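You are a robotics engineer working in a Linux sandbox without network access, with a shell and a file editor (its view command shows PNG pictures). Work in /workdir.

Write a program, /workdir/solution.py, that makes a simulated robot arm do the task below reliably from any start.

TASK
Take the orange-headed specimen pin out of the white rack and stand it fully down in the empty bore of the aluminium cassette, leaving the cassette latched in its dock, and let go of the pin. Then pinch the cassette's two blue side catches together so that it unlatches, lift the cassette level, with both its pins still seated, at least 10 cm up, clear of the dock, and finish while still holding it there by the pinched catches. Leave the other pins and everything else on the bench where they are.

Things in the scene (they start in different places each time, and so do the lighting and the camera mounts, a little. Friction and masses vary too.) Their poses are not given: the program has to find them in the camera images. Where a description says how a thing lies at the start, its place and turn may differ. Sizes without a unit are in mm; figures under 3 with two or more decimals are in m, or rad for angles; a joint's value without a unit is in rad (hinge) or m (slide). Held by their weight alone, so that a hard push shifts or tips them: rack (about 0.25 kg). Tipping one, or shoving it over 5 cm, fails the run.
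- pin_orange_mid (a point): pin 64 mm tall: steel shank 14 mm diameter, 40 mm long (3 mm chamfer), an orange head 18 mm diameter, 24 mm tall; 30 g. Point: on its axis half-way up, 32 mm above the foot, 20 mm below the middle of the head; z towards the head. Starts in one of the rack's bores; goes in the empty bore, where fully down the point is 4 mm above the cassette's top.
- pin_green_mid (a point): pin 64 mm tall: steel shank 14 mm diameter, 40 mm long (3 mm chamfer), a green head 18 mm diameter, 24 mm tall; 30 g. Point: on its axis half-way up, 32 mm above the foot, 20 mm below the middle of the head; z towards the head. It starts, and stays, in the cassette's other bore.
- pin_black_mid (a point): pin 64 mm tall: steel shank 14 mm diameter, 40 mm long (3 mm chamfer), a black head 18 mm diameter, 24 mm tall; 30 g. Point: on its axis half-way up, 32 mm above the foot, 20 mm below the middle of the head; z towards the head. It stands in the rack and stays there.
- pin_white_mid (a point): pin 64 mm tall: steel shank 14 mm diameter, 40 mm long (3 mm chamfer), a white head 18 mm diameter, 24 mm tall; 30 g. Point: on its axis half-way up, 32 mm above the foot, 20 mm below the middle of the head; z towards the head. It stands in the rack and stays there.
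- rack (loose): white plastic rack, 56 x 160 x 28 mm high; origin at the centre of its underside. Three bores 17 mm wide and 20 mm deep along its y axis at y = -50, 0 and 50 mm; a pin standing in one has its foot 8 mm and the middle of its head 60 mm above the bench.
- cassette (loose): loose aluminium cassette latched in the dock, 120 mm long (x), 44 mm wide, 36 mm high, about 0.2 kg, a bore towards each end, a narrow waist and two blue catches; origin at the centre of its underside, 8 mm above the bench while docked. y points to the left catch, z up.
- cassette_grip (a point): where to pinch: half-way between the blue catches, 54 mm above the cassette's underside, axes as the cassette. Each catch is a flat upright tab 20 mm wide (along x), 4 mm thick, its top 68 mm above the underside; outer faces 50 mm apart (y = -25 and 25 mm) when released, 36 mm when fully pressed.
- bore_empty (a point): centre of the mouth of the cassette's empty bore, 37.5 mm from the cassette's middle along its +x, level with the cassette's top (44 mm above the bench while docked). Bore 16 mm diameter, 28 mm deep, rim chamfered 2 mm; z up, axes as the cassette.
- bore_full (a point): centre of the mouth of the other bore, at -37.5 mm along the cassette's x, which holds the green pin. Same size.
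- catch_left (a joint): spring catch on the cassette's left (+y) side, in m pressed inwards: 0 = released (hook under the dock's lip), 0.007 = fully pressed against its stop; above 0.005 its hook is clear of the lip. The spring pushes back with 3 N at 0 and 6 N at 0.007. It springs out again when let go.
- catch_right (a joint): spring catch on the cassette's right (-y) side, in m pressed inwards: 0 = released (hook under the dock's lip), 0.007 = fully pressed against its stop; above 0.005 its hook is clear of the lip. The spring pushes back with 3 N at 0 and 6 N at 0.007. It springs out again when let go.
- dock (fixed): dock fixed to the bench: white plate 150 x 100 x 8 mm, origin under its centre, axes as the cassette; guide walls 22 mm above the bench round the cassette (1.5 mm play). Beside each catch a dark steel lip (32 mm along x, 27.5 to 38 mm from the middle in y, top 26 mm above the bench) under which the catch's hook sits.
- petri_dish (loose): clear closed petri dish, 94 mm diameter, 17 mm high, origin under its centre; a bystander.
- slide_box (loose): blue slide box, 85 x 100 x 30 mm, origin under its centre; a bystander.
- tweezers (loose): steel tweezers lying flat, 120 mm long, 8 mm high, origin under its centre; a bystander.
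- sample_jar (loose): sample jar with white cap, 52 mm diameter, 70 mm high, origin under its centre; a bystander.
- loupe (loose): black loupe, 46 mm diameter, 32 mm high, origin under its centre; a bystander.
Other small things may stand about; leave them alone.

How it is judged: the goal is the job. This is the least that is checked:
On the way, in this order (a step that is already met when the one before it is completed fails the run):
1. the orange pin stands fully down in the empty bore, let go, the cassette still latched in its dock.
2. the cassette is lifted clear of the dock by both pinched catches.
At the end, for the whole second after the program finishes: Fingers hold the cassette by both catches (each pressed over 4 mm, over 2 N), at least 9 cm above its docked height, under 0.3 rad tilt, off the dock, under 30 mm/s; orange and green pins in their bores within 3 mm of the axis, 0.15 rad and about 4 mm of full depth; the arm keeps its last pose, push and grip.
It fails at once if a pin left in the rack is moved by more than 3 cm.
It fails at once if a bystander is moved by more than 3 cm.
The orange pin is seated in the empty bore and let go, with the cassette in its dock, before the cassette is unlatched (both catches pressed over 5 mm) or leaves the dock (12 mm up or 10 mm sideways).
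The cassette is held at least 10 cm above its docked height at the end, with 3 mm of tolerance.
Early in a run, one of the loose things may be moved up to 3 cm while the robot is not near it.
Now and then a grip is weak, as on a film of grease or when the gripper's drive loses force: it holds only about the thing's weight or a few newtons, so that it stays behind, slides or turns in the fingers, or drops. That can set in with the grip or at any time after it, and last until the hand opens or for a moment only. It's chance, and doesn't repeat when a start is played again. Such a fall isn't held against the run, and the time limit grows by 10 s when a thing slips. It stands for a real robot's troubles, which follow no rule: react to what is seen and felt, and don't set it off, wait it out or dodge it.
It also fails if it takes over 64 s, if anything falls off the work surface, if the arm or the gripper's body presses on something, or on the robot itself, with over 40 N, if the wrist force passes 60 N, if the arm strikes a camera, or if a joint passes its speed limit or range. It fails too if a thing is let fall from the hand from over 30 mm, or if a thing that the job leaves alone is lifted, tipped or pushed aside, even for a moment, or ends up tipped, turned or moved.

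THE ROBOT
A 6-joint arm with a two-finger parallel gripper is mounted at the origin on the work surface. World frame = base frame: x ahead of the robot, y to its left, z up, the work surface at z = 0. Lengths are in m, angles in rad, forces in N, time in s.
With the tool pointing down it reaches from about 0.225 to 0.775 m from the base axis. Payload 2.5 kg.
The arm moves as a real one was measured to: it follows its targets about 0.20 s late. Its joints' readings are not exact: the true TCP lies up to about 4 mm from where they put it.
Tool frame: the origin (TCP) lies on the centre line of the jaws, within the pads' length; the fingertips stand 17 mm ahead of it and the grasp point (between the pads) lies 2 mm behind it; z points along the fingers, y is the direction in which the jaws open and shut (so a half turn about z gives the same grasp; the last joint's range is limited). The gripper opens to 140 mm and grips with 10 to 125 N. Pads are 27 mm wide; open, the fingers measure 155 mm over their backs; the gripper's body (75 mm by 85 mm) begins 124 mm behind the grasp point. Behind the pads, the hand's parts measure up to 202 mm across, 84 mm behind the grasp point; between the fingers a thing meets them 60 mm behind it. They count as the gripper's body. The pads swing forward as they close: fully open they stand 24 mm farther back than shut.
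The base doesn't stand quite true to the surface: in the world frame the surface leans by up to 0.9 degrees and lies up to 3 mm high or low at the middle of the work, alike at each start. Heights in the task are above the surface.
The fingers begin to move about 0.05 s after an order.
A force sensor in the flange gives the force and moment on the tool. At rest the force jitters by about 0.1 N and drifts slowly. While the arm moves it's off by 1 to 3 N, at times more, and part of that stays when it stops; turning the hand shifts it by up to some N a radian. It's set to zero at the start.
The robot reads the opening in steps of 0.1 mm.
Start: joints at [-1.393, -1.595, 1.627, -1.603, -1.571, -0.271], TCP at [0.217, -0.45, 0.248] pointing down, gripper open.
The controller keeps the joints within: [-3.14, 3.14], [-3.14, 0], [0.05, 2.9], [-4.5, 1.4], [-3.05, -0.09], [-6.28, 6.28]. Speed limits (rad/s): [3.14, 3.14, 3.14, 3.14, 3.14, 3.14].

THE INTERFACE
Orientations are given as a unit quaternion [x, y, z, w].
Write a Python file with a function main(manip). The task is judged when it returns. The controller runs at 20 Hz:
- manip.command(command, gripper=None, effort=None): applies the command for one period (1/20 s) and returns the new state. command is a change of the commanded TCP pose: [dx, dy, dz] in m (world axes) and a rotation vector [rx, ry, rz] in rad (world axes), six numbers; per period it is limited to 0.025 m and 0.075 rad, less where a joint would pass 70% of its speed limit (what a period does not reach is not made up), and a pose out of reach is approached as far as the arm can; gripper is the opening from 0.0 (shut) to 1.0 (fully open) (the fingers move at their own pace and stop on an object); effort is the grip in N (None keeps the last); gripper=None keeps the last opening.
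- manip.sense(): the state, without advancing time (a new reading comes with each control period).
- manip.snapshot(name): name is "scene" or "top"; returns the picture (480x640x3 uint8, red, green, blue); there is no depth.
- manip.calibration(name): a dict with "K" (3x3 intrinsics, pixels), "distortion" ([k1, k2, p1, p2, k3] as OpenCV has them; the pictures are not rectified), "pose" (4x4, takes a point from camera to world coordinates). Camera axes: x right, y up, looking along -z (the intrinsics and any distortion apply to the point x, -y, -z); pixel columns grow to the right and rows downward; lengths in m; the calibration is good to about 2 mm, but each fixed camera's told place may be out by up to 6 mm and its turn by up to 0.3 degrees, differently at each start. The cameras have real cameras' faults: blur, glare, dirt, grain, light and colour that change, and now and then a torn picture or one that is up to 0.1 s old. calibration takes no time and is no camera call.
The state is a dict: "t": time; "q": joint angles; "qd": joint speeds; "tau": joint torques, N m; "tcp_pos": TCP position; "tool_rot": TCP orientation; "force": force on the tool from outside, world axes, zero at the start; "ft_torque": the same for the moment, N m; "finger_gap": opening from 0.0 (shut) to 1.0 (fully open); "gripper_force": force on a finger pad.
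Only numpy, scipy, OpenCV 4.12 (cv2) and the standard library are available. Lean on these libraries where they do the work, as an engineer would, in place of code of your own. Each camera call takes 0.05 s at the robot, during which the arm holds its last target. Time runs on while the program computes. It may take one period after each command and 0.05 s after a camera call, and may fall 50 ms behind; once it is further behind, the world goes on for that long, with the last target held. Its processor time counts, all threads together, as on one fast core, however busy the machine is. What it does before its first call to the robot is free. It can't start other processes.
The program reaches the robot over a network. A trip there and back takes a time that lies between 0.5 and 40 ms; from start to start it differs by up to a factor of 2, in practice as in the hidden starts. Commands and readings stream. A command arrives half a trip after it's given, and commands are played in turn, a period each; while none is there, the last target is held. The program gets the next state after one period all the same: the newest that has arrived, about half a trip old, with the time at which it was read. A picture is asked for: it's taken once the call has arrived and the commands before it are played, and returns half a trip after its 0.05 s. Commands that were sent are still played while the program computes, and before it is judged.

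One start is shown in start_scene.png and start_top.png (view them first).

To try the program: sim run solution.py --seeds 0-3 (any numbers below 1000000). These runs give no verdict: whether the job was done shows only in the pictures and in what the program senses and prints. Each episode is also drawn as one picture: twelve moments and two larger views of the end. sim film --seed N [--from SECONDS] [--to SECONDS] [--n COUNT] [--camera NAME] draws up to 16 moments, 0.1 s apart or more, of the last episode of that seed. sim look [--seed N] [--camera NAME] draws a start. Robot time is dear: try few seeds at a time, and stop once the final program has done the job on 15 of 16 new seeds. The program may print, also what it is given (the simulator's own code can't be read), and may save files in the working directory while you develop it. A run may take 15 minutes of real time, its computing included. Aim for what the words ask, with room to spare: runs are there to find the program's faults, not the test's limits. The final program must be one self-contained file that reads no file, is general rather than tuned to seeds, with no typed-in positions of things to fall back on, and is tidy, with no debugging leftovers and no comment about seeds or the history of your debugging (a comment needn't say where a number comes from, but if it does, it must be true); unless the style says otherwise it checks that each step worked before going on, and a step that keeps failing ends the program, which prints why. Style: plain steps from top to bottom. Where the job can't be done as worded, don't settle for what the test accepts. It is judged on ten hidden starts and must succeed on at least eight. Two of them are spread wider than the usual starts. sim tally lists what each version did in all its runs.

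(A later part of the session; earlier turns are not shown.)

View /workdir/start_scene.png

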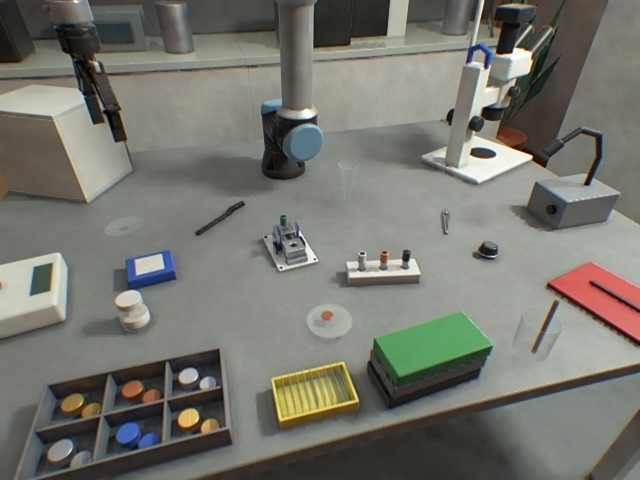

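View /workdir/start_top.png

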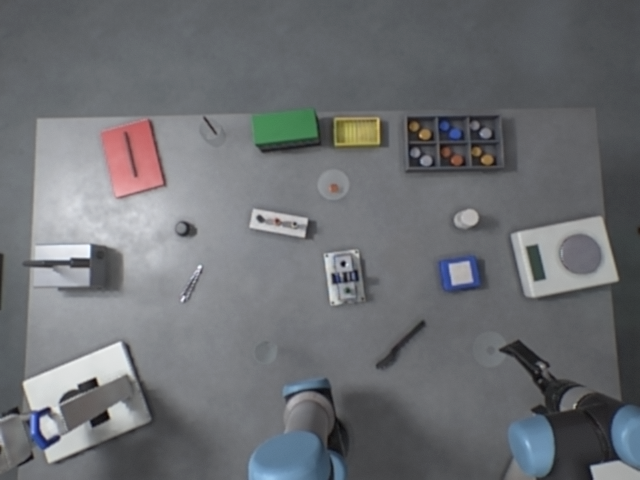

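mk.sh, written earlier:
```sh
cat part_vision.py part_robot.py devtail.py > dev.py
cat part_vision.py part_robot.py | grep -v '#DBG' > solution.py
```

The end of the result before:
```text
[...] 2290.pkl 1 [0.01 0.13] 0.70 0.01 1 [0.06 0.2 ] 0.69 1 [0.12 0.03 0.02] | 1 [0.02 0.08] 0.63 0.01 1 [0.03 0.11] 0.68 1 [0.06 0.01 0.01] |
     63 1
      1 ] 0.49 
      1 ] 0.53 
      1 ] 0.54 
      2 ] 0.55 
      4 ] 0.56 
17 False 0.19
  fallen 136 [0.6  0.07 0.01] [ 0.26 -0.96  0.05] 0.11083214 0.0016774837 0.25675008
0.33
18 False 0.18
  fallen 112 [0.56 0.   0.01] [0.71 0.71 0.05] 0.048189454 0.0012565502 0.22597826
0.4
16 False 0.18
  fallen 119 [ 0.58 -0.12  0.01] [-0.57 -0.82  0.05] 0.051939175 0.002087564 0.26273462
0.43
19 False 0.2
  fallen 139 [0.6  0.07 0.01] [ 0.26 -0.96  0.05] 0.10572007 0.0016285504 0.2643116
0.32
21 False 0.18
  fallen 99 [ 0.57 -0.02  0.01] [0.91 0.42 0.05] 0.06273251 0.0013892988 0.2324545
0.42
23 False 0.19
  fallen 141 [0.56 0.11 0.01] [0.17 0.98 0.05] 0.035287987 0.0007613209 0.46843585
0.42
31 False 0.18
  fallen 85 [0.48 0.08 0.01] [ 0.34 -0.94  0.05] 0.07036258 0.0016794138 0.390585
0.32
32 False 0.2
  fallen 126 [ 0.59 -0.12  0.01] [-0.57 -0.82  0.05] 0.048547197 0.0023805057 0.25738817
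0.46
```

```bash
cd /workdir; sed -i 's/(start.pos\[2\] - 2 \* MM, 0.012)\], limit=5)/(start.pos[2] - 2 * MM, 0.01)])/' part_robot.py; sh mk.sh
cat dev.py > dev_misc.py; cat >> dev_misc.py <<'E'
_tp=transfer_pin
def transfer_pin(robot,views,dock,rack,bore): _tp(robot,views,dock,rack.moved([.02,.015,0],[0,0,.1]),bore)
_cmd=_Proxy.command;_st=dict(k=0)
def _inj(s,c,gripper=None,effort=None):
    st=s.m.sense()
    if not _st['k'] and st['gripper_force']>5 and st['finger_gap']>.2 and st['tcp_pos'][2]>.13: _st['k']=1;effort=10;print('INJECT weak',st['t'])
    return _cmd(s,c,gripper,effort)
_Proxy.command=_inj
E
cat dev.py > dev_miss.py; cat >> dev_miss.py <<'E'
_in=insert
def insert(robot,bg,dock,held):
    h=held.moved(UP*HEAD_MID).moved(spin=[0,.2,0]).moved(-UP*HEAD_MID);return _in(robot,bg,dock,h)
E
sim run dev_misc.py --seeds 21; sim run dev_miss.py --seeds 22
```

```text
seed 21: ran (38.33 s, 1.09 s of it while the program computed)
  peaks (forces smoothed over 0.04 s; joint_speed as a share of its limit): {'wrist_N': 8.37, 'joint_speed': 0.64}
  printed:
      tip [ 0 -4] 0.96 0.94 [ 0.3767 -3.5658]
      tip [-4 -1] 0.93 0.91 [-3.209  -1.3632]
      tip [0 0] 0.89 0.87 [0.0917 0.0709]
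      tip [0 1] 0.97 0.93 [-0.4632  0.9967]
      dock [ 0.5177  0.2511 -0.0046] -0.27154054251144377 rack [ 0.4297 -0.2405  0.0009] 2.2527472668676634 11.5083
      again [20.9794 -1.7454 -0.0818] 0.7194178909204685
    looking for the orange pin again
      contact [ 0.2939 -0.0717  0.6708] 29.0667
    the orange pin is seated
      pinch [-0.4112  0.0764  1.9701] 0.032482
    INJECT weak 35.5583
      hang [0.     0.2906 0.2221] [-0.0281  0.0083  0.9996] 0.39663837332070506
    the cassette is held clear of its dock
    record 33
seed 21 drawn, picture: /workdir/pics/film_95_21.png
1 run
seed 22: ran (37.22 s, 1.15 s of it while the program computed)
  peaks (forces smoothed over 0.04 s; joint_speed as a share of its limit): {'wrist_N': 9.47, 'joint_speed': 0.62}
  printed:
      tip [ 2 -3] 0.94 0.92 [ 1.4956 -2.6909]
      tip [0 1] 0.95 0.94 [0.4472 1.1433]
      tip [-1  0] 0.94 0.89 [-0.4428  0.0422]
      tip [0 0] 0.96 0.92 [-0.0069 -0.3185]
      dock [ 0.5554 -0.1273 -0.0028] 0.15393752887207351 rack [ 0.638   0.0982 -0.0022] 0.25035607100012935 10.55
      again [-0.0744 -0.5342 -0.0002] 0.7101705541663379
      contact [ 0.3223 -0.0759 29.5949] 20.45
    the pin met the cassette's top: trying again
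      inspect [ 0.3162  0.     -1.4366] [-0.     -0.2004  0.    ] 0.6505063398115671
      contact [0.0183 0.0301 1.0631] 27.9
    the orange pin is seated
      pinch [-0.509   0.1449  2.2272] 0.032482
      hang [ 0.     -0.2631  0.7517] [0.0095 0.0011 1.    ] 0.5398583944970888
    the cassette is held clear of its dock
    record 34
seed 22 drawn, picture: /workdir/pics/film_96_22.png
1 run
```

```bash
cd /workdir; cat dev.py > dev_misc.py; cat >> dev_misc.py <<'E'
_cmd=_Proxy.command;_st=dict(k=0)
def _inj(s,c,gripper=None,effort=None):
    st=dict(_cmd(s,c,gripper,effort))
    if not _st['k'] and st['gripper_force']>5 and st['finger_gap']>.2 and st['tcp_pos'][2]>.13: _st['k']=1;print('INJECT weak',st['t'])
    if _st['k']==1:
        st['gripper_force']=5
        if gripper: _st['k']=2
    return st
_Proxy.command=_inj
E
sim run dev_misc.py --seeds 23 | grep -v tip; cat solution.py
```

```text
seed 23: ran (50.01 s, 1.63 s of it while the program computed)
  peaks (forces smoothed over 0.04 s; joint_speed as a share of its limit): {'wrist_N': 10.88, 'joint_speed': 0.62}
  printed:
      dock [ 0.4891  0.1367 -0.0034] -0.13381916908957164 rack [ 0.467  -0.1135 -0.0007] 2.8169603001656394 11.7
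      again [-0.2998  0.1492  0.0011] 0.684175024796646
      contact [0.193  0.0068 0.409 ] 23.9833
    the orange pin is seated
      pinch [-0.3539  0.0405  2.1968] 0.032482
    INJECT weak 30.5
    the cassette slipped or stuck
      cassette [ 0.1288  0.2825 44.9444] [ 0.0011  0.0028 -0.0109] 0.670505540099515
      cassette [-0.1822  0.0258 45.0949] [-0.0124  0.0134 -0.0017] 0.6743171793263045
      cassette [ 0.006   0.1774 44.7479] [ 0.0155  0.0107 -0.009 ] 0.6690654029567809
      pinch [-0.3872 -0.1094  2.1864] 0.032333
      hang [ 0.     -0.8446  0.6491] [-0.0071  0.001   1.    ] 0.582265878824676
    the cassette is held clear of its dock
    record 35
seed 23 drawn, picture: /workdir/pics/film_97_23.png
1 run
"""Move the orange pin from the rack into the cassette, then unlatch and lift the cassette.

Things are found by fitting small solid models to the pictures of both cameras. The
cameras are first trued against the robot's own fingertips, so that what they measure
is in the arm's coordinates. The last millimetres of each contact are left to touch.
"""
from collections import namedtuple
from itertools import product

import cv2
import numpy as np
from scipy.ndimage import map_coordinates
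from scipy.optimize import least_squares
from scipy.spatial.transform import Rotation

cv2.setNumThreads(1)

MM = 1e-3
PERIOD = 0.05
UP = np.array([0.0, 0.0, 1.0])
JAWS = 140 * MM                                 # full opening
TIP = 17 * MM                                   # fingertips ahead of the TCP
SHANK, HEAD_MID = 40 * MM, 52 * MM              # above a pin's foot
RACK_FEET = np.array([[0, y, 8] for y in (-50, 0, 50)]) * MM
BORE_DEPTH = 28 * MM
# Points of the cassette, from the middle of the dock's underside:
EMPTY_FOOT = np.array([37.5, 0, 16]) * MM
GREEN_FOOT = np.array([-37.5, 0, 16]) * MM
PINCH_TIPS = np.array([0, 0, 51]) * MM          # where the fingertips go for the pinch
CARRY = 105 * MM                                # clears what stands in the work area
TRAVEL = 245 * MM                               # clears the glassware near the robot's base
LIFT = 125 * MM
PIN_GRIP, CATCH_GRIP = 12, 22                   # N
ORANGE_TINT = 0.065                             # least tint() of the orange head in the scene camera


class Failure(Exception):
    """A step that could not be done."""


class Pose(namedtuple("Pose", "pos rot")):
    def at(self, point):
        return self.pos + self.rot.apply(point)

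    def moved(self, shift=(0, 0, 0), spin=(0, 0, 0)):
        """This pose shifted and turned about its own axes."""
        return Pose(self.at(shift), self.rot * Rotation.from_rotvec(spin))

    def within(self, frame):
        """This pose as seen from another."""
        return Pose(frame.rot.inv().apply(self.pos - frame.pos), frame.rot.inv() * self.rot)

    def carrying(self, local):
        """The world pose of something whose pose within this one is given."""
        return Pose(self.at(local.pos), self.rot * local.rot)

    @property
    def axis(self):
        return self.rot.apply(UP)

    @property
    def yaw(self):
        return bearing(self.rot.apply([1, 0, 0]))


def turn(yaw):
    return Rotation.from_euler("z", yaw)


def bearing(vector):
    return np.arctan2(vector[1], vector[0])


def length(vector):
    return float(np.linalg.norm(vector))


# ---------------------------------------------------------------- solid models (sizes in mm)

# Solids are drawn layer by layer, and within a layer from far to near.
Solid = namedtuple("Solid", "points colour layer")
BENCH, WHITE, METAL, STEEL, DARK = (125,) * 3, (205,) * 3, (140,) * 3, (85,) * 3, (35,) * 3
BLUE, GREEN, ORANGE = (50, 60, 125), (35, 120, 50), (200, 95, 45)


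def prism(outline, z0, z1, colour, layer):
    points = [(x, y, z) for z in (z0, z1) for x, y in outline]
    return Solid(np.array(points) * MM, colour, layer)


def box(x, y, size_x, size_y, *rest):
    corners = np.array([[-1, -1], [1, -1], [1, 1], [-1, 1]]) / 2
    return prism(corners * [size_x, size_y] + [x, y], *rest)


def rod(x, y, diameter, *rest):
    a = np.arange(16) * np.pi / 8
    return prism(np.c_[np.cos(a), np.sin(a)] * diameter / 2 + [x, y], *rest)


def pin_solids(x, y, foot, sunk, colour, layer):
    return [rod(x, y, 14, foot + sunk, foot + 40, STEEL, layer),
            rod(x, y, 18, foot + 40, foot + 64, colour, layer + 1),
            rod(x, y, 11, foot + 64, foot + 64, DARK, layer + 2)]


def rack_solids(orange_bore=None):
    solids = [box(0, 0, 56, 160, 0, 28, WHITE, 0)]
    for bore, y in enumerate((-50, 0, 50)):
        solids += [rod(0, y, 17, 28, 28, STEEL, 1)]
        solids += pin_solids(0, y, 8, 20, ORANGE if bore == orange_bore else STEEL, 2)
    return solids


def placed(solids, pose):
    matrix = pose.rot.as_matrix()
    return [s._replace(points=s.points @ matrix.T + pose.pos) for s in solids]


def cassette_solids(lowest, catch_y):
    """The cassette from a height upwards, measured like the dock it stands in."""
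    return ([box(0, 0, 30, 2 * catch_y - 2, lowest, lowest + 1, BLUE, 3),
             box(0, 0, 30, 26, lowest + 1, 44, METAL, 4), box(0, 0, 28, 12, 44, 44, DARK, 5)]
            + [box(i * 37.5, 0, 45, 44, lowest, 44, METAL, 4) for i in BOTH]
            + [rod(i * 37.5, 0, 18, 44, 44, DARK, 5) for i in BOTH]
            + [box(0, j * catch_y, 20, 4, lowest, 44, BLUE, 4) for j in BOTH]
            + [box(0, j * catch_y, 20, 4, 44, 76, BLUE, 7) for j in BOTH]
            + pin_solids(-37.5, 0, 16, 28, GREEN, 6))


def finger_solids(camera, hand, gap, far_layer, near_layer):
    """The two pads, in world coordinates."""
    near = np.sign(hand.rot.inv().apply(camera.origin - hand.pos)[1])
    return placed([box(0, side * (gap / 2 + 3.75), 27, 7.5, -48, 17, DARK, layer)
                   for side, layer in ((-near, far_layer), (near, near_layer))], hand)


BOTH = (-1, 1)
PIN = pin_solids(0, 0, 0, 1, ORANGE, 1)
SEATED_PIN = pin_solids(37.5, 0, 16, 28, ORANGE, 6)
BARE_DOCK = ([box(0, 0, 150, 100, 0, 8, WHITE, 0), box(0, 0, 130, 54, 8, 22, METAL, 2)]
             + [rod(i * 68, j * 43, 7, 8, 10, DARK, 1) for i in BOTH for j in BOTH]
             + [box(0, j * 32.75, 32, 10.5, 8, 26, DARK, 2) for j in BOTH])
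DOCK = BARE_DOCK + cassette_solids(22, 23)
SHUT_FINGERS = [box(0, 0, 27, 15, -48, 17, DARK, 0)]


# ---------------------------------------------------------------- cameras and model fitting

class Camera:
    """A fixed camera, whose told mount is trued by sightings of the fingertips."""

    def __init__(self, calibration):
        self.K = np.asarray(calibration["K"], float)
        self.distortion = np.asarray(calibration["distortion"], float)
        pose = np.asarray(calibration["pose"], float)
        self.told = self.origin, self.axes = pose[:3, 3], pose[:3, :3] * [1, -1, -1]
        self.sightings = []

    def project(self, points):
        # Not cv2.projectPoints: that also builds Jacobians, too slow for whole grids.
        local = (np.asarray(points) - self.origin) @ self.axes
        xy = local[..., :2] / local[..., 2:]
        r2 = (xy ** 2).sum(-1, keepdims=True)
        k1, k2, p1, p2, k3 = self.distortion
        xy = xy * (1 + r2 * (k1 + r2 * (k2 + r2 * k3)) + 2 * xy @ [[p2], [p1]]) + r2 * [p2, p1]
        return xy * np.diag(self.K)[:2] + self.K[:2, 2]

    def add_sighting(self, point, pixel):
        self.sightings.append((point, pixel))
        points, pixels = map(np.array, zip(*self.sightings))

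        def misfit(x):
            self.origin = self.told[0] + x[:3] * 4 * MM
            self.axes = Rotation.from_rotvec(x[3:] * 0.003).as_matrix() @ self.told[1]
            return np.r_[(self.project(points) - pixels).ravel() / 0.2, x]

        misfit(least_squares(misfit, np.zeros(6)).x)


View = namedtuple("View", "camera image")


def detail(image, width):
    """Band-pass filter: keeps edges, drops grain and uneven light."""
    return cv2.GaussianBlur(image, (0, 0), 0.6) - cv2.GaussianBlur(image, (0, 0), width)


def peaks(scores, count, apart):
    """((Column, row), score) of a map's highest places; wipes them from the map."""
    for _ in range(count):
        _, score, _, place = cv2.minMaxLoc(scores)
        yield place, score
        cv2.circle(scores, place, apart, -1, -1)


class Window:
    """The part of a picture round some world points, and a renderer for it."""
    FINE = 4

    def __init__(self, view, points):
        self.view = view
        pixels = view.camera.project(points)
        limit = np.array(view.image.shape[1::-1])
        self.corner = np.clip(np.floor(pixels.min(0)).astype(int) - 7, 0, limit - 15)
        self.size = np.clip(np.ceil(pixels.max(0)).astype(int) + 8, 15, limit) - self.corner
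        self.seen = self.crop(0)
        mask = np.zeros(self.size[::-1], np.uint8)
        cv2.fillConvexPoly(mask, cv2.convexHull(np.int32((pixels - self.corner).round())), 1)
        self.mask = cv2.dilate(mask, np.ones((9, 9))) > 0

    def crop(self, margin):
        """The window's pixels, with narrow glints on metal edges dulled."""
        patch = cv2.getRectSubPix(self.view.image, tuple(self.size + 2 * margin),
                                  tuple(self.corner + (self.size - 1) / 2))
        return np.minimum(patch, cv2.morphologyEx(patch, cv2.MORPH_OPEN, np.ones((5, 5))) + 25)

    def faces(self, solids):
        """Oversampled map of the visible faces: 0 is background, solid i has 6i+1..6i+6."""
        camera = self.view.camera
        faces = np.zeros(self.size[::-1] * self.FINE, np.uint8)
        pixels = camera.project(np.vstack([s.points for s in solids]))
        pixels = np.int32(((pixels - self.corner + 0.5) * self.FINE - 0.5) * 16)
        pixels = np.split(pixels, np.cumsum([len(s.points) for s in solids]))
        order = [(s.layer, -length(s.points.mean(0) - camera.origin)) for s in solids]
        for i in sorted(range(len(solids)), key=order.__getitem__):
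            outline, n = pixels[i], len(pixels[i]) // 2
            cv2.fillConvexPoly(faces, cv2.convexHull(outline), 6 * i + 1, shift=4)
            flats = [outline[n:]]
            if n == 4:
                flats += [outline[[k, (k + 1) % 4, (k + 1) % 4 + 4, k + 4]] for k in range(4)]
            for k, flat in enumerate(flats):
                if cv2.contourArea(flat, True) < 0:
                    cv2.fillConvexPoly(faces, flat, 6 * i + k + 2, shift=4)
        return faces

    def paint(self, faces, colours):
        table = np.zeros((256, 1, 3), np.float32)
        table[:len(colours), 0] = colours
        fine = cv2.LUT(cv2.merge([faces] * 3), table)
        return cv2.GaussianBlur(cv2.resize(fine, tuple(self.size), interpolation=cv2.INTER_AREA),
                                (0, 0), 0.7)

    def matches(self, solids, reach):
        """(Pixel shift, score) at which the solids in their usual colours match, best first."""
        shades = np.array([[0.7], [1], [0.7], [0.7], [0.7], [0.7]])         # sides are darker
        colours = np.vstack([BENCH] + [shades * s.colour for s in solids])
        model = detail(self.paint(self.faces(solids), colours), 4)
        scores = cv2.matchTemplate(detail(self.crop(reach), 4), model, cv2.TM_CCOEFF_NORMED,
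                                   mask=np.uint8(self.mask))
        for place, score in peaks(np.nan_to_num(scores, posinf=0, neginf=0), 4, 3):
            yield np.array(place) - reach, score

    def linearise(self, model, x, width):
        """Jacobian, residual and explained share at x; each face takes its best colour."""
        faces = self.faces(model(x))
        used = np.flatnonzero(np.bincount(faces.ravel()))
        cover = [cv2.resize(np.float32(faces == f), tuple(self.size), interpolation=cv2.INTER_AREA)
                 for f in used]
        basis = np.stack([detail(cv2.GaussianBlur(c, (0, 0), 0.7), width)[self.mask]
                          for c in cover], 1)
        solve = np.linalg.solve(basis.T @ basis + 0.02 * np.eye(len(used)), basis.T)
        seen = detail(self.seen, width)[self.mask]
        colours = np.zeros((256, 3))
        colours[used] = solve @ seen
        residual = seen - basis @ colours[used]
        columns = []
        for d in np.eye(len(x)):
            plus, minus = (self.paint(self.faces(model(x + s * d)), colours) for s in (1, -1))
            slope = detail(plus - minus, width)[self.mask] / 2
            columns.append((slope - basis @ (solve @ slope)).ravel())
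        scale = 5 * residual.std() + 1e-6       # neighbouring pixels' errors are not independent
        share = 1 - (residual ** 2).sum() / ((seen ** 2).sum() + 1e-6)
        return np.stack(columns, 1) / scale, residual.ravel() / scale, share


# A freedom is a small step of a pose in its own axes: shift, then rotation vector.
X, Y, Z, ROLL, PITCH, YAW = np.diag([MM, MM, MM, 0.02, 0.02, 0.02])


def fit(views, solids, pose, freedoms, around=(), focus=None, widths=(4, 4, 2, 2, 2)):
    """Gauss-Newton fit of a model's pose. Returns it and the worst view's explained share."""
    def pose_at(x):
        return pose.moved(*np.split(x @ np.array(freedoms), 2))

    def model(x):
        return placed(solids, pose_at(x)) + list(around)

    focus = np.vstack([s.points for s in solids]) if focus is None else focus
    x = np.zeros(len(freedoms))
    for width in widths:
        windows = [Window(view, pose_at(x).at(focus)) for view in views]
        slopes, residuals, shares = zip(*[w.linearise(model, x, width) for w in windows])
        step = np.linalg.lstsq(np.vstack(slopes + (np.eye(len(x)) / 10,)),
                               np.concatenate(residuals + (-x / 10,)), rcond=None)[0]
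        x += np.clip(step, -4, 4)
    return pose_at(x), min(shares)


def triangulate(views, pixels, guess):
    def misfit(shift):
        errors = [v.camera.project(guess + shift * MM) - p for v, p in zip(views, pixels)]
        return np.r_[np.ravel(errors), shift * [0.001, 0.001, 0.02]]

    return guess + least_squares(misfit, np.zeros(3)).x * MM


def locate(views, solids, guess, reach=8):
    """Pose of a thing that stands level near a guess, and the worst view's explained share.

    One view alone keeps the guessed height.
    """
    model = placed(solids, guess)
    points = np.vstack([s.points for s in model])
    middle = UP * 30 * MM
    pixels, spins, shares = [], [], []
    for view in views:
        fits = []
        for shift, _ in Window(view, points).matches(model, reach):
            pos = triangulate([view], [view.camera.project(guess.pos) + shift], guess.pos)
            fits.append(fit([view], solids, Pose(pos, guess.rot), [X, Y, YAW]))
            if fits[-1][1] > 0.5:
                break
        pose, share = max(fits, key=lambda f: f[1])
        pixels.append(view.camera.project(pose.pos + middle))
< truncated lines 345-707 >
...s, dock[0], *rack
    raise Failure("cannot find the " + ("rack with the orange pin" if dock else "dock"))


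def true_camera(robot, name, background, near):
    """Show the shut fingertips to a camera near a point and correct its mount by what it sees."""
    lean = Rotation.from_euler("y", -0.8 if name == "top" else 0)
    robot.set_jaws(0)
    for spot in clear_spots(background, near, CARRY + 30 * MM):
        robot.fly_to(spot, robot.nearest(lean * pointing_down(0)))
        view = robot.look(name)
        pixel = sight_fingertips(view, robot.hand)
        if pixel is not None:
            view.camera.add_sighting(robot.hand.at(UP * TIP), pixel)
            return
    raise Failure(f"the {name} camera does not see the fingertips")


def stands(pin):
    return pin.axis[2] > 0.95


def racked_pin(rack, bore):
    """The pin's pose, turned so that jaws along its y axis pass between its neighbours."""
    return Pose(rack.at(RACK_FEET[bore]), turn(rack.yaw + np.pi / 2))


def confirm_pin(robot, rack, bore):
    """From above the pin, check that the rack has stayed put. Returns the pin's pose or None."""
    pin = racked_pin(rack, bore)
    robot.set_jaws(36 * MM)
    robot.fly_to(above(pin.pos, CARRY + TIP), robot.nearest(pointing_down(pin.yaw)))
    scene = robot.look("scene")
    now, share = locate([scene], rack_solids(bore), rack, reach=16)
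    stayed = share > 0.3 and length(racked_pin(now, bore).pos - pin.pos) < 2.5 * MM
    return pin if stayed and orange_pin_at(scene, pin.pos) else None


def inspect_pin(robot, background, near, held):
    """Measure how the pin sits between the pads. Returns its pose within the hand."""
    centred = placed(PIN, Pose(-UP * HEAD_MID, turn(0)))
    foot = robot.target.carrying(held).pos
    spot = next(clear_spots(background, near, CARRY + 25 * MM))
    robot.go(robot.target.pos + above(spot, CARRY) - foot)
    scene, hand = robot.look("scene"), robot.hand
    head = hand.carrying(held).moved(UP * HEAD_MID)
    jaw_axis = head.rot.inv().apply(hand.rot.apply([0, 1, 0]))
    freedoms = [Z, np.r_[np.cross(jaw_axis, UP) * MM, 0, 0, 0], np.r_[0, 0, 0, jaw_axis * 0.03]]
    pads = finger_solids(scene.camera, hand, 18, 0, 4)
    focus = box(0, 0, 50, 50, -70, 12, DARK, 0).points
    seen, _ = max((fit([scene], centred, head.moved(-UP * slid, jaw_axis * swung), freedoms, pads,
                       focus, widths=(4, 4, 3, 3))
                   for slid in (0, 10 * MM) for swung in (0, -0.25, 0.25)), key=lambda f: f[1])
    return seen.moved(-UP * HEAD_MID).within(hand)


# ---------------------------------------------------------------- steps: the pin

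def grasp_standing(pin):
    """The hand's pose for a pin that stands: the pads cover its head."""
    return Pose(pin.at(UP * HEAD_MID) + UP * (SHANK - HEAD_MID + TIP), pointing_down(pin.yaw))


def grasp_leaning(pin):
    """The hand's pose for a lying pin, leaning over its head end so that it can be stood up."""
    rot = turn(bearing(pin.axis)) * Rotation.from_euler("y", np.pi / 4) * pointing_down(0)
    return Pose(pin.at(UP * HEAD_MID) - UP * 8 * MM - rot.apply([13.5 * MM, 0, TIP]), rot)


def grasp_from_above(pin, obstacles):
    """The hand's pose for a lying pin, turned and shifted to keep the fingers off obstacles."""
    head, half = pin.at(UP * HEAD_MID), 60
    free = np.ones((2 * half + 1,) * 2, np.uint8)
    for solid in obstacles:
        if solid.points[:, 2].max() > head[2] - 5 * MM:
            outline = np.int32((solid.points - head)[:, :2] / MM + half)
            cv2.fillConvexPoly(free, cv2.convexHull(outline), 0)
    room = cv2.distanceTransform(free, cv2.DIST_L2, 3)
    fingers = np.array([(x, side * y, 0) for x in np.linspace(-13.5, 13.5, 7)
                        for y in (15, 22.5) for side in BOTH])
    options = []
    for along, across, skew in product((0, -5, 5, -10, -15), (0, -3, 3), np.linspace(-0.6, 0.6, 7)):
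        shift = turn(bearing(pin.axis)).apply([along, across, 0])
        col, row, _ = np.int32(turn(bearing(pin.axis) + skew).apply(fingers) + shift + half).T
        clearance = min(room[row, col].min(), 4)
        if clearance >= 2:
            grasp = Pose(head + shift * MM + UP * (TIP - 8 * MM),
                         pointing_down(bearing(pin.axis) + skew))
            options.append((clearance - 0.03 * length(shift) - abs(skew), grasp))
    if not options:
        raise Failure("the fallen pin lies where the fingers cannot get at it")
    return max(options, key=lambda option: option[0])[1]


def pick_up(robot, pin, grasp):
    """Grip the pin by its head and lift it. Returns its pose within the hand, or None."""
    robot.set_jaws((36 if stands(pin) else 30) * MM)
    robot.fly_to(above(grasp.pos, CARRY + TIP), robot.nearest(grasp.rot))
    if stands(pin):
        robot.go(grasp.pos)
    else:
        robot.go(grasp.pos + UP * 12 * MM)
        if robot.feel_down([(grasp.pos[2] + 4 * MM, 0.008), (grasp.pos[2], 0.005)], limit=2.5):
            robot.move(robot.target.pos + UP * MM)
    if robot.grip(18 * MM, 18 * MM, PIN_GRIP):
        # The pads bring the pin into the plane midway between them.
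        seen = pin.within(robot.hand)
        axis = robot.hand.rot.inv().apply(UP) if stands(pin) else seen.axis * [1, 0, 1]
        axis /= length(axis)
        held = Pose(seen.at(UP * HEAD_MID) * [1, 0, 1] - axis * HEAD_MID,
                    Rotation.from_euler("y", np.arctan2(axis[0], axis[2])))
        start = robot.target.pos
        if robot.move(start + UP * (CARRY - pin.pos[2]), speed=0.2, stop=robot.weak):
            return held
        print("the pin slipped while being lifted")
        if not robot.empty():
            robot.step(robot.hand.pos)
            robot.feel_down([(start[2] + 4 * MM, 0.04), (start[2], 0.008)])
    robot.release(30 * MM)
    robot.rise(CARRY + TIP)
    return None


def lean_cost(top, busy, head, axis):
    """How crowded the space is that a hand leaning over a lying pin's head would take up."""
    along = np.r_[axis[:2], 0] / length(axis[:2])
    wrist = head + 0.25 * along
    if min(wrist[0], head[0]) < 0.44 or length(wrist[:2]) > 0.78 or abs(wrist[1]) > 0.4:
        return np.inf
    strip = [head + along * a + np.cross(UP, along) * b * (0.025 + max(a, 0) / 2)
             for a in np.arange(-0.02, 0.1, 0.01) for b in np.linspace(-1, 1, 7)]
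    return sample(top, busy, np.array(strip)).max()


def lay_in_the_open(robot, top, busy, held, bench):
    """Lay the held pin down where a leaning hand has room. Returns its pose there, or None."""
    pin = robot.target.carrying(held)
    places = [(np.array([x, y, bench + 9 * MM]), np.array([0, side, 0.0]))
              for x in np.arange(0.47, 0.66, 0.03) for y in np.arange(-0.3, 0.31, 0.04)
              for side in BOTH]
    head, axis = min(places, key=lambda place: lean_cost(top, busy, *place)
                     + 0.03 * length(place[0] - pin.pos) - 0.01 * place[1] @ pin.axis)
    rot = turn(bearing(axis) - bearing(pin.axis)) * robot.target.rot
    down = head - rot.apply(held.at(UP * HEAD_MID))
    robot.move(above(down, robot.target.pos[2]), rot)
    robot.go(down + UP * 18 * MM)
    robot.feel_down([(down[2] + 9 * MM, 0.02), (down[2] - 5 * MM, 0.007)], limit=2.5)
    robot.release(30 * MM)
    robot.go(above(down, CARRY + TIP))
    scene = robot.look("scene")
    if tint_near(scene, head, ORANGE, 1) < ORANGE_TINT:
        return None
    pixel = blob_centre(tint(scene.image, ORANGE), scene.camera.project(head))
    return pin_pose(triangulate([scene], [pixel], head), axis)


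def pick_up_lying(robot, pin, top, obstacles, bench):
    """Lift a lying pin with a leaning hand, first moving it if there is no room for that."""
    head, busy = pin.at(UP * HEAD_MID), clutter(top, 2)
    if head[2] > bench + 16 * MM or lean_cost(top, busy, head, pin.axis) > 0.04:
        held = pick_up(robot, pin, grasp_from_above(pin, obstacles))
        pin = held and lay_in_the_open(robot, top, busy, held, bench)
    return pin and pick_up(robot, pin, grasp_leaning(pin))


def upright_over(robot, dock, held):
    """The turn of the hand that holds the pin upright with the fingers clear of the catches."""
    rot = Rotation.align_vectors([UP], [robot.target.carrying(held).axis])[0] * robot.target.rot
    fingers = rot.apply(UP)
    if fingers[2] < -0.95:
        return min((turn(dock.yaw - Pose(0, rot).yaw + half) * rot for half in (0, np.pi)),
                   key=lambda r: (r * rot.inv()).magnitude())
    # A leaning hand leans away from the catches, to the side that leaves the wrist in easy reach.
    options = [turn(dock.yaw + side * 1.15 - bearing(-fingers)) * rot for side in BOTH]
    return min(options, key=lambda r: length((dock.pos - r.apply(UP) * 0.35)[:2] - [0.55, 0]))


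def insert(robot, background, dock, held):
    """Stand the held pin in the empty bore and let go. False if it was lost on the way."""
    seat = dock.at(EMPTY_FOOT)
    leaning = robot.target.axis[2] > -0.95
    if leaning:
        rot = upright_over(robot, dock, held)
        robot.move(above(seat, CARRY + 70 * MM), pointing_down(robot.target.yaw))
        robot.move(robot.target.pos, rot)
    for attempt, aside in enumerate([(0, 0), (0, 0), (4, 0), (-4, 0), (0, 4), (0, -4)]):
        if (leaning and attempt == 0 or attempt == 1) and not robot.empty():
            held = inspect_pin(robot, background, seat, held)
        rot = upright_over(robot, dock, held)
        seated = seat + np.r_[aside, 0] * MM - rot.apply(held.pos)
        mouth = seated[2] + BORE_DEPTH
        if not robot.move(seated + UP * (CARRY - seat[2]), rot, speed=0.3, stop=robot.empty):
            return False
        robot.go(above(seated, mouth + 24 * MM))
        if robot.empty():
            return False
        robot.feel_down([(mouth + 3 * MM, 0.025), (mouth - 7 * MM, 0.009),
                         (seated[2] + 5 * MM, 0.025), (seated[2] - 5 * MM, 0.005)])
        if robot.hand.pos[2] < mouth - 6 * MM or robot.weak():
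            robot.release(28 * MM)
            return True
        print("the pin met the cassette's top: trying again")
        robot.rise(seated[2] + CARRY - seat[2])
    raise Failure("the pin does not enter the bore")


def hover_over_catches(robot, cassette):
    robot.rise(CARRY + TIP)
    robot.set_jaws(68 * MM)
    tips = cassette.at(PINCH_TIPS + UP * 60 * MM)
    robot.fly_to(tips + cassette.axis * TIP, robot.nearest(cassette.rot * pointing_down(0)))


def transfer_pin(robot, views, dock, rack, bore):
    """Get the orange pin from the rack into the cassette, wherever a slip may leave it."""
    seat, bench = dock.at(EMPTY_FOOT), dock.pos[2]
    pin = confirm_pin(robot, rack, bore)
    for _ in range(6):
        if pin is None:
            print("looking for the orange pin again")
            now = robot.stand_back()
            if orange_pin_at(now[0], seat):
                return
            found = find_rack(now)
            if found and orange_pin_at(now[0], racked_pin(*found).pos):
                views, (rack, bore), pin = now, found, racked_pin(*found)
            else:
                pin = find_fallen_pin(now, views, bench)
            if pin is None:
                continue
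        if stands(pin):
            held = pick_up(robot, pin, grasp_standing(pin))
            pin = None if held else confirm_pin(robot, rack, bore)
        else:
            obstacles = placed(DOCK, dock) + placed(rack_solids(), rack)
            held, pin = pick_up_lying(robot, pin, views[1], obstacles, bench), None
        if held and insert(robot, views[0], dock, held):
            hover_over_catches(robot, dock)
            if orange_pin_at(robot.look("scene"), seat):
                return
    raise Failure("the orange pin could not be found and seated")


# ---------------------------------------------------------------- steps: the cassette

def hangs_level(robot, held):
    """Whether the scene camera sees the cassette still level and high in the fingers."""
    scene, hand = robot.look("scene"), robot.hand
    pivot = Pose(PINCH_TIPS + UP * 12 * MM, turn(0))
    solids = placed(cassette_solids(8, 16) + SEATED_PIN, Pose(-pivot.pos, turn(0)))
    expected = hand.carrying(held).carrying(pivot)
    pads = finger_solids(scene.camera, hand, 36, 6, 9)
    seen, share = max((fit([scene], solids, expected.moved(-UP * slid), [Y, Z, PITCH], pads)
                       for slid in (0, 8 * MM, 16 * MM)), key=lambda f: f[1])
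    robot.hold(1)
    return (share > 0.25 and seen.axis[2] > np.cos(0.15) and not robot.weak()
            and seen.pos[2] > expected.pos[2] - 7 * MM)


def lift_cassette(robot, dock):
    """Pinch the catches and lift. After a slip, set the cassette down and grip it afresh."""
    cassette, tries = dock, 3
    for attempt in range(1, tries + 1):
        hover_over_catches(robot, cassette)
        robot.go(cassette.at(PINCH_TIPS + UP * TIP))
        if robot.grip(50 * MM, 36 * MM, CATCH_GRIP):
            start, held, zero = robot.target, cassette.within(robot.hand), robot.hold(2)

            def trouble():
                return robot.weak() or robot.state["force"][2] < zero[2] - 15

            level = turn(cassette.yaw) * cassette.rot.inv() * start.rot
            top = above(start.pos, dock.pos[2] + PINCH_TIPS[2] + TIP + LIFT)
            if (robot.move(start.pos + UP * 6 * MM, speed=0.015, stop=trouble)
                    and robot.move(top, level, speed=0.12, stop=trouble)):
                robot.hold(8)
                if hangs_level(robot, held):
                    return
            print("the cassette slipped or stuck")
            if attempt == tries:
                break
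            if not robot.empty():
                robot.step(robot.hand.pos)
                robot.move(above(start.pos, min(robot.target.pos[2], start.pos[2] + 45 * MM)),
                           start.rot, speed=0.2, stop=robot.empty)
                robot.hold(4)
            if not robot.empty():
                robot.feel_down([(start.pos[2] - 2 * MM, 0.01)])
        robot.release(68 * MM)
        cassette = find_cassette(robot.stand_back(), dock)
        if cassette is None:
            raise Failure("the cassette is not upright on or beside its dock")
    raise Failure("the cassette could not be held level by its catches")


def main(manip):
    robot = Robot(manip)
    try:
        views, dock, rack, bore = survey(robot)
        backgrounds = dict(zip(robot.cameras, views))
        for name, near in (("scene", dock), ("top", dock), ("top", rack), ("scene", rack)):
            true_camera(robot, name, backgrounds[name], near.pos)
        dock, _ = locate(views, DOCK, dock)
        rack, _ = locate(views, rack_solids(bore), rack)

        transfer_pin(robot, views, dock, rack, bore)
        print("the orange pin is seated")

        lift_cassette(robot, dock)
        print("the cassette is held clear of its dock")
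    except Failure as failure:
        print(f"giving up: {failure}")
```

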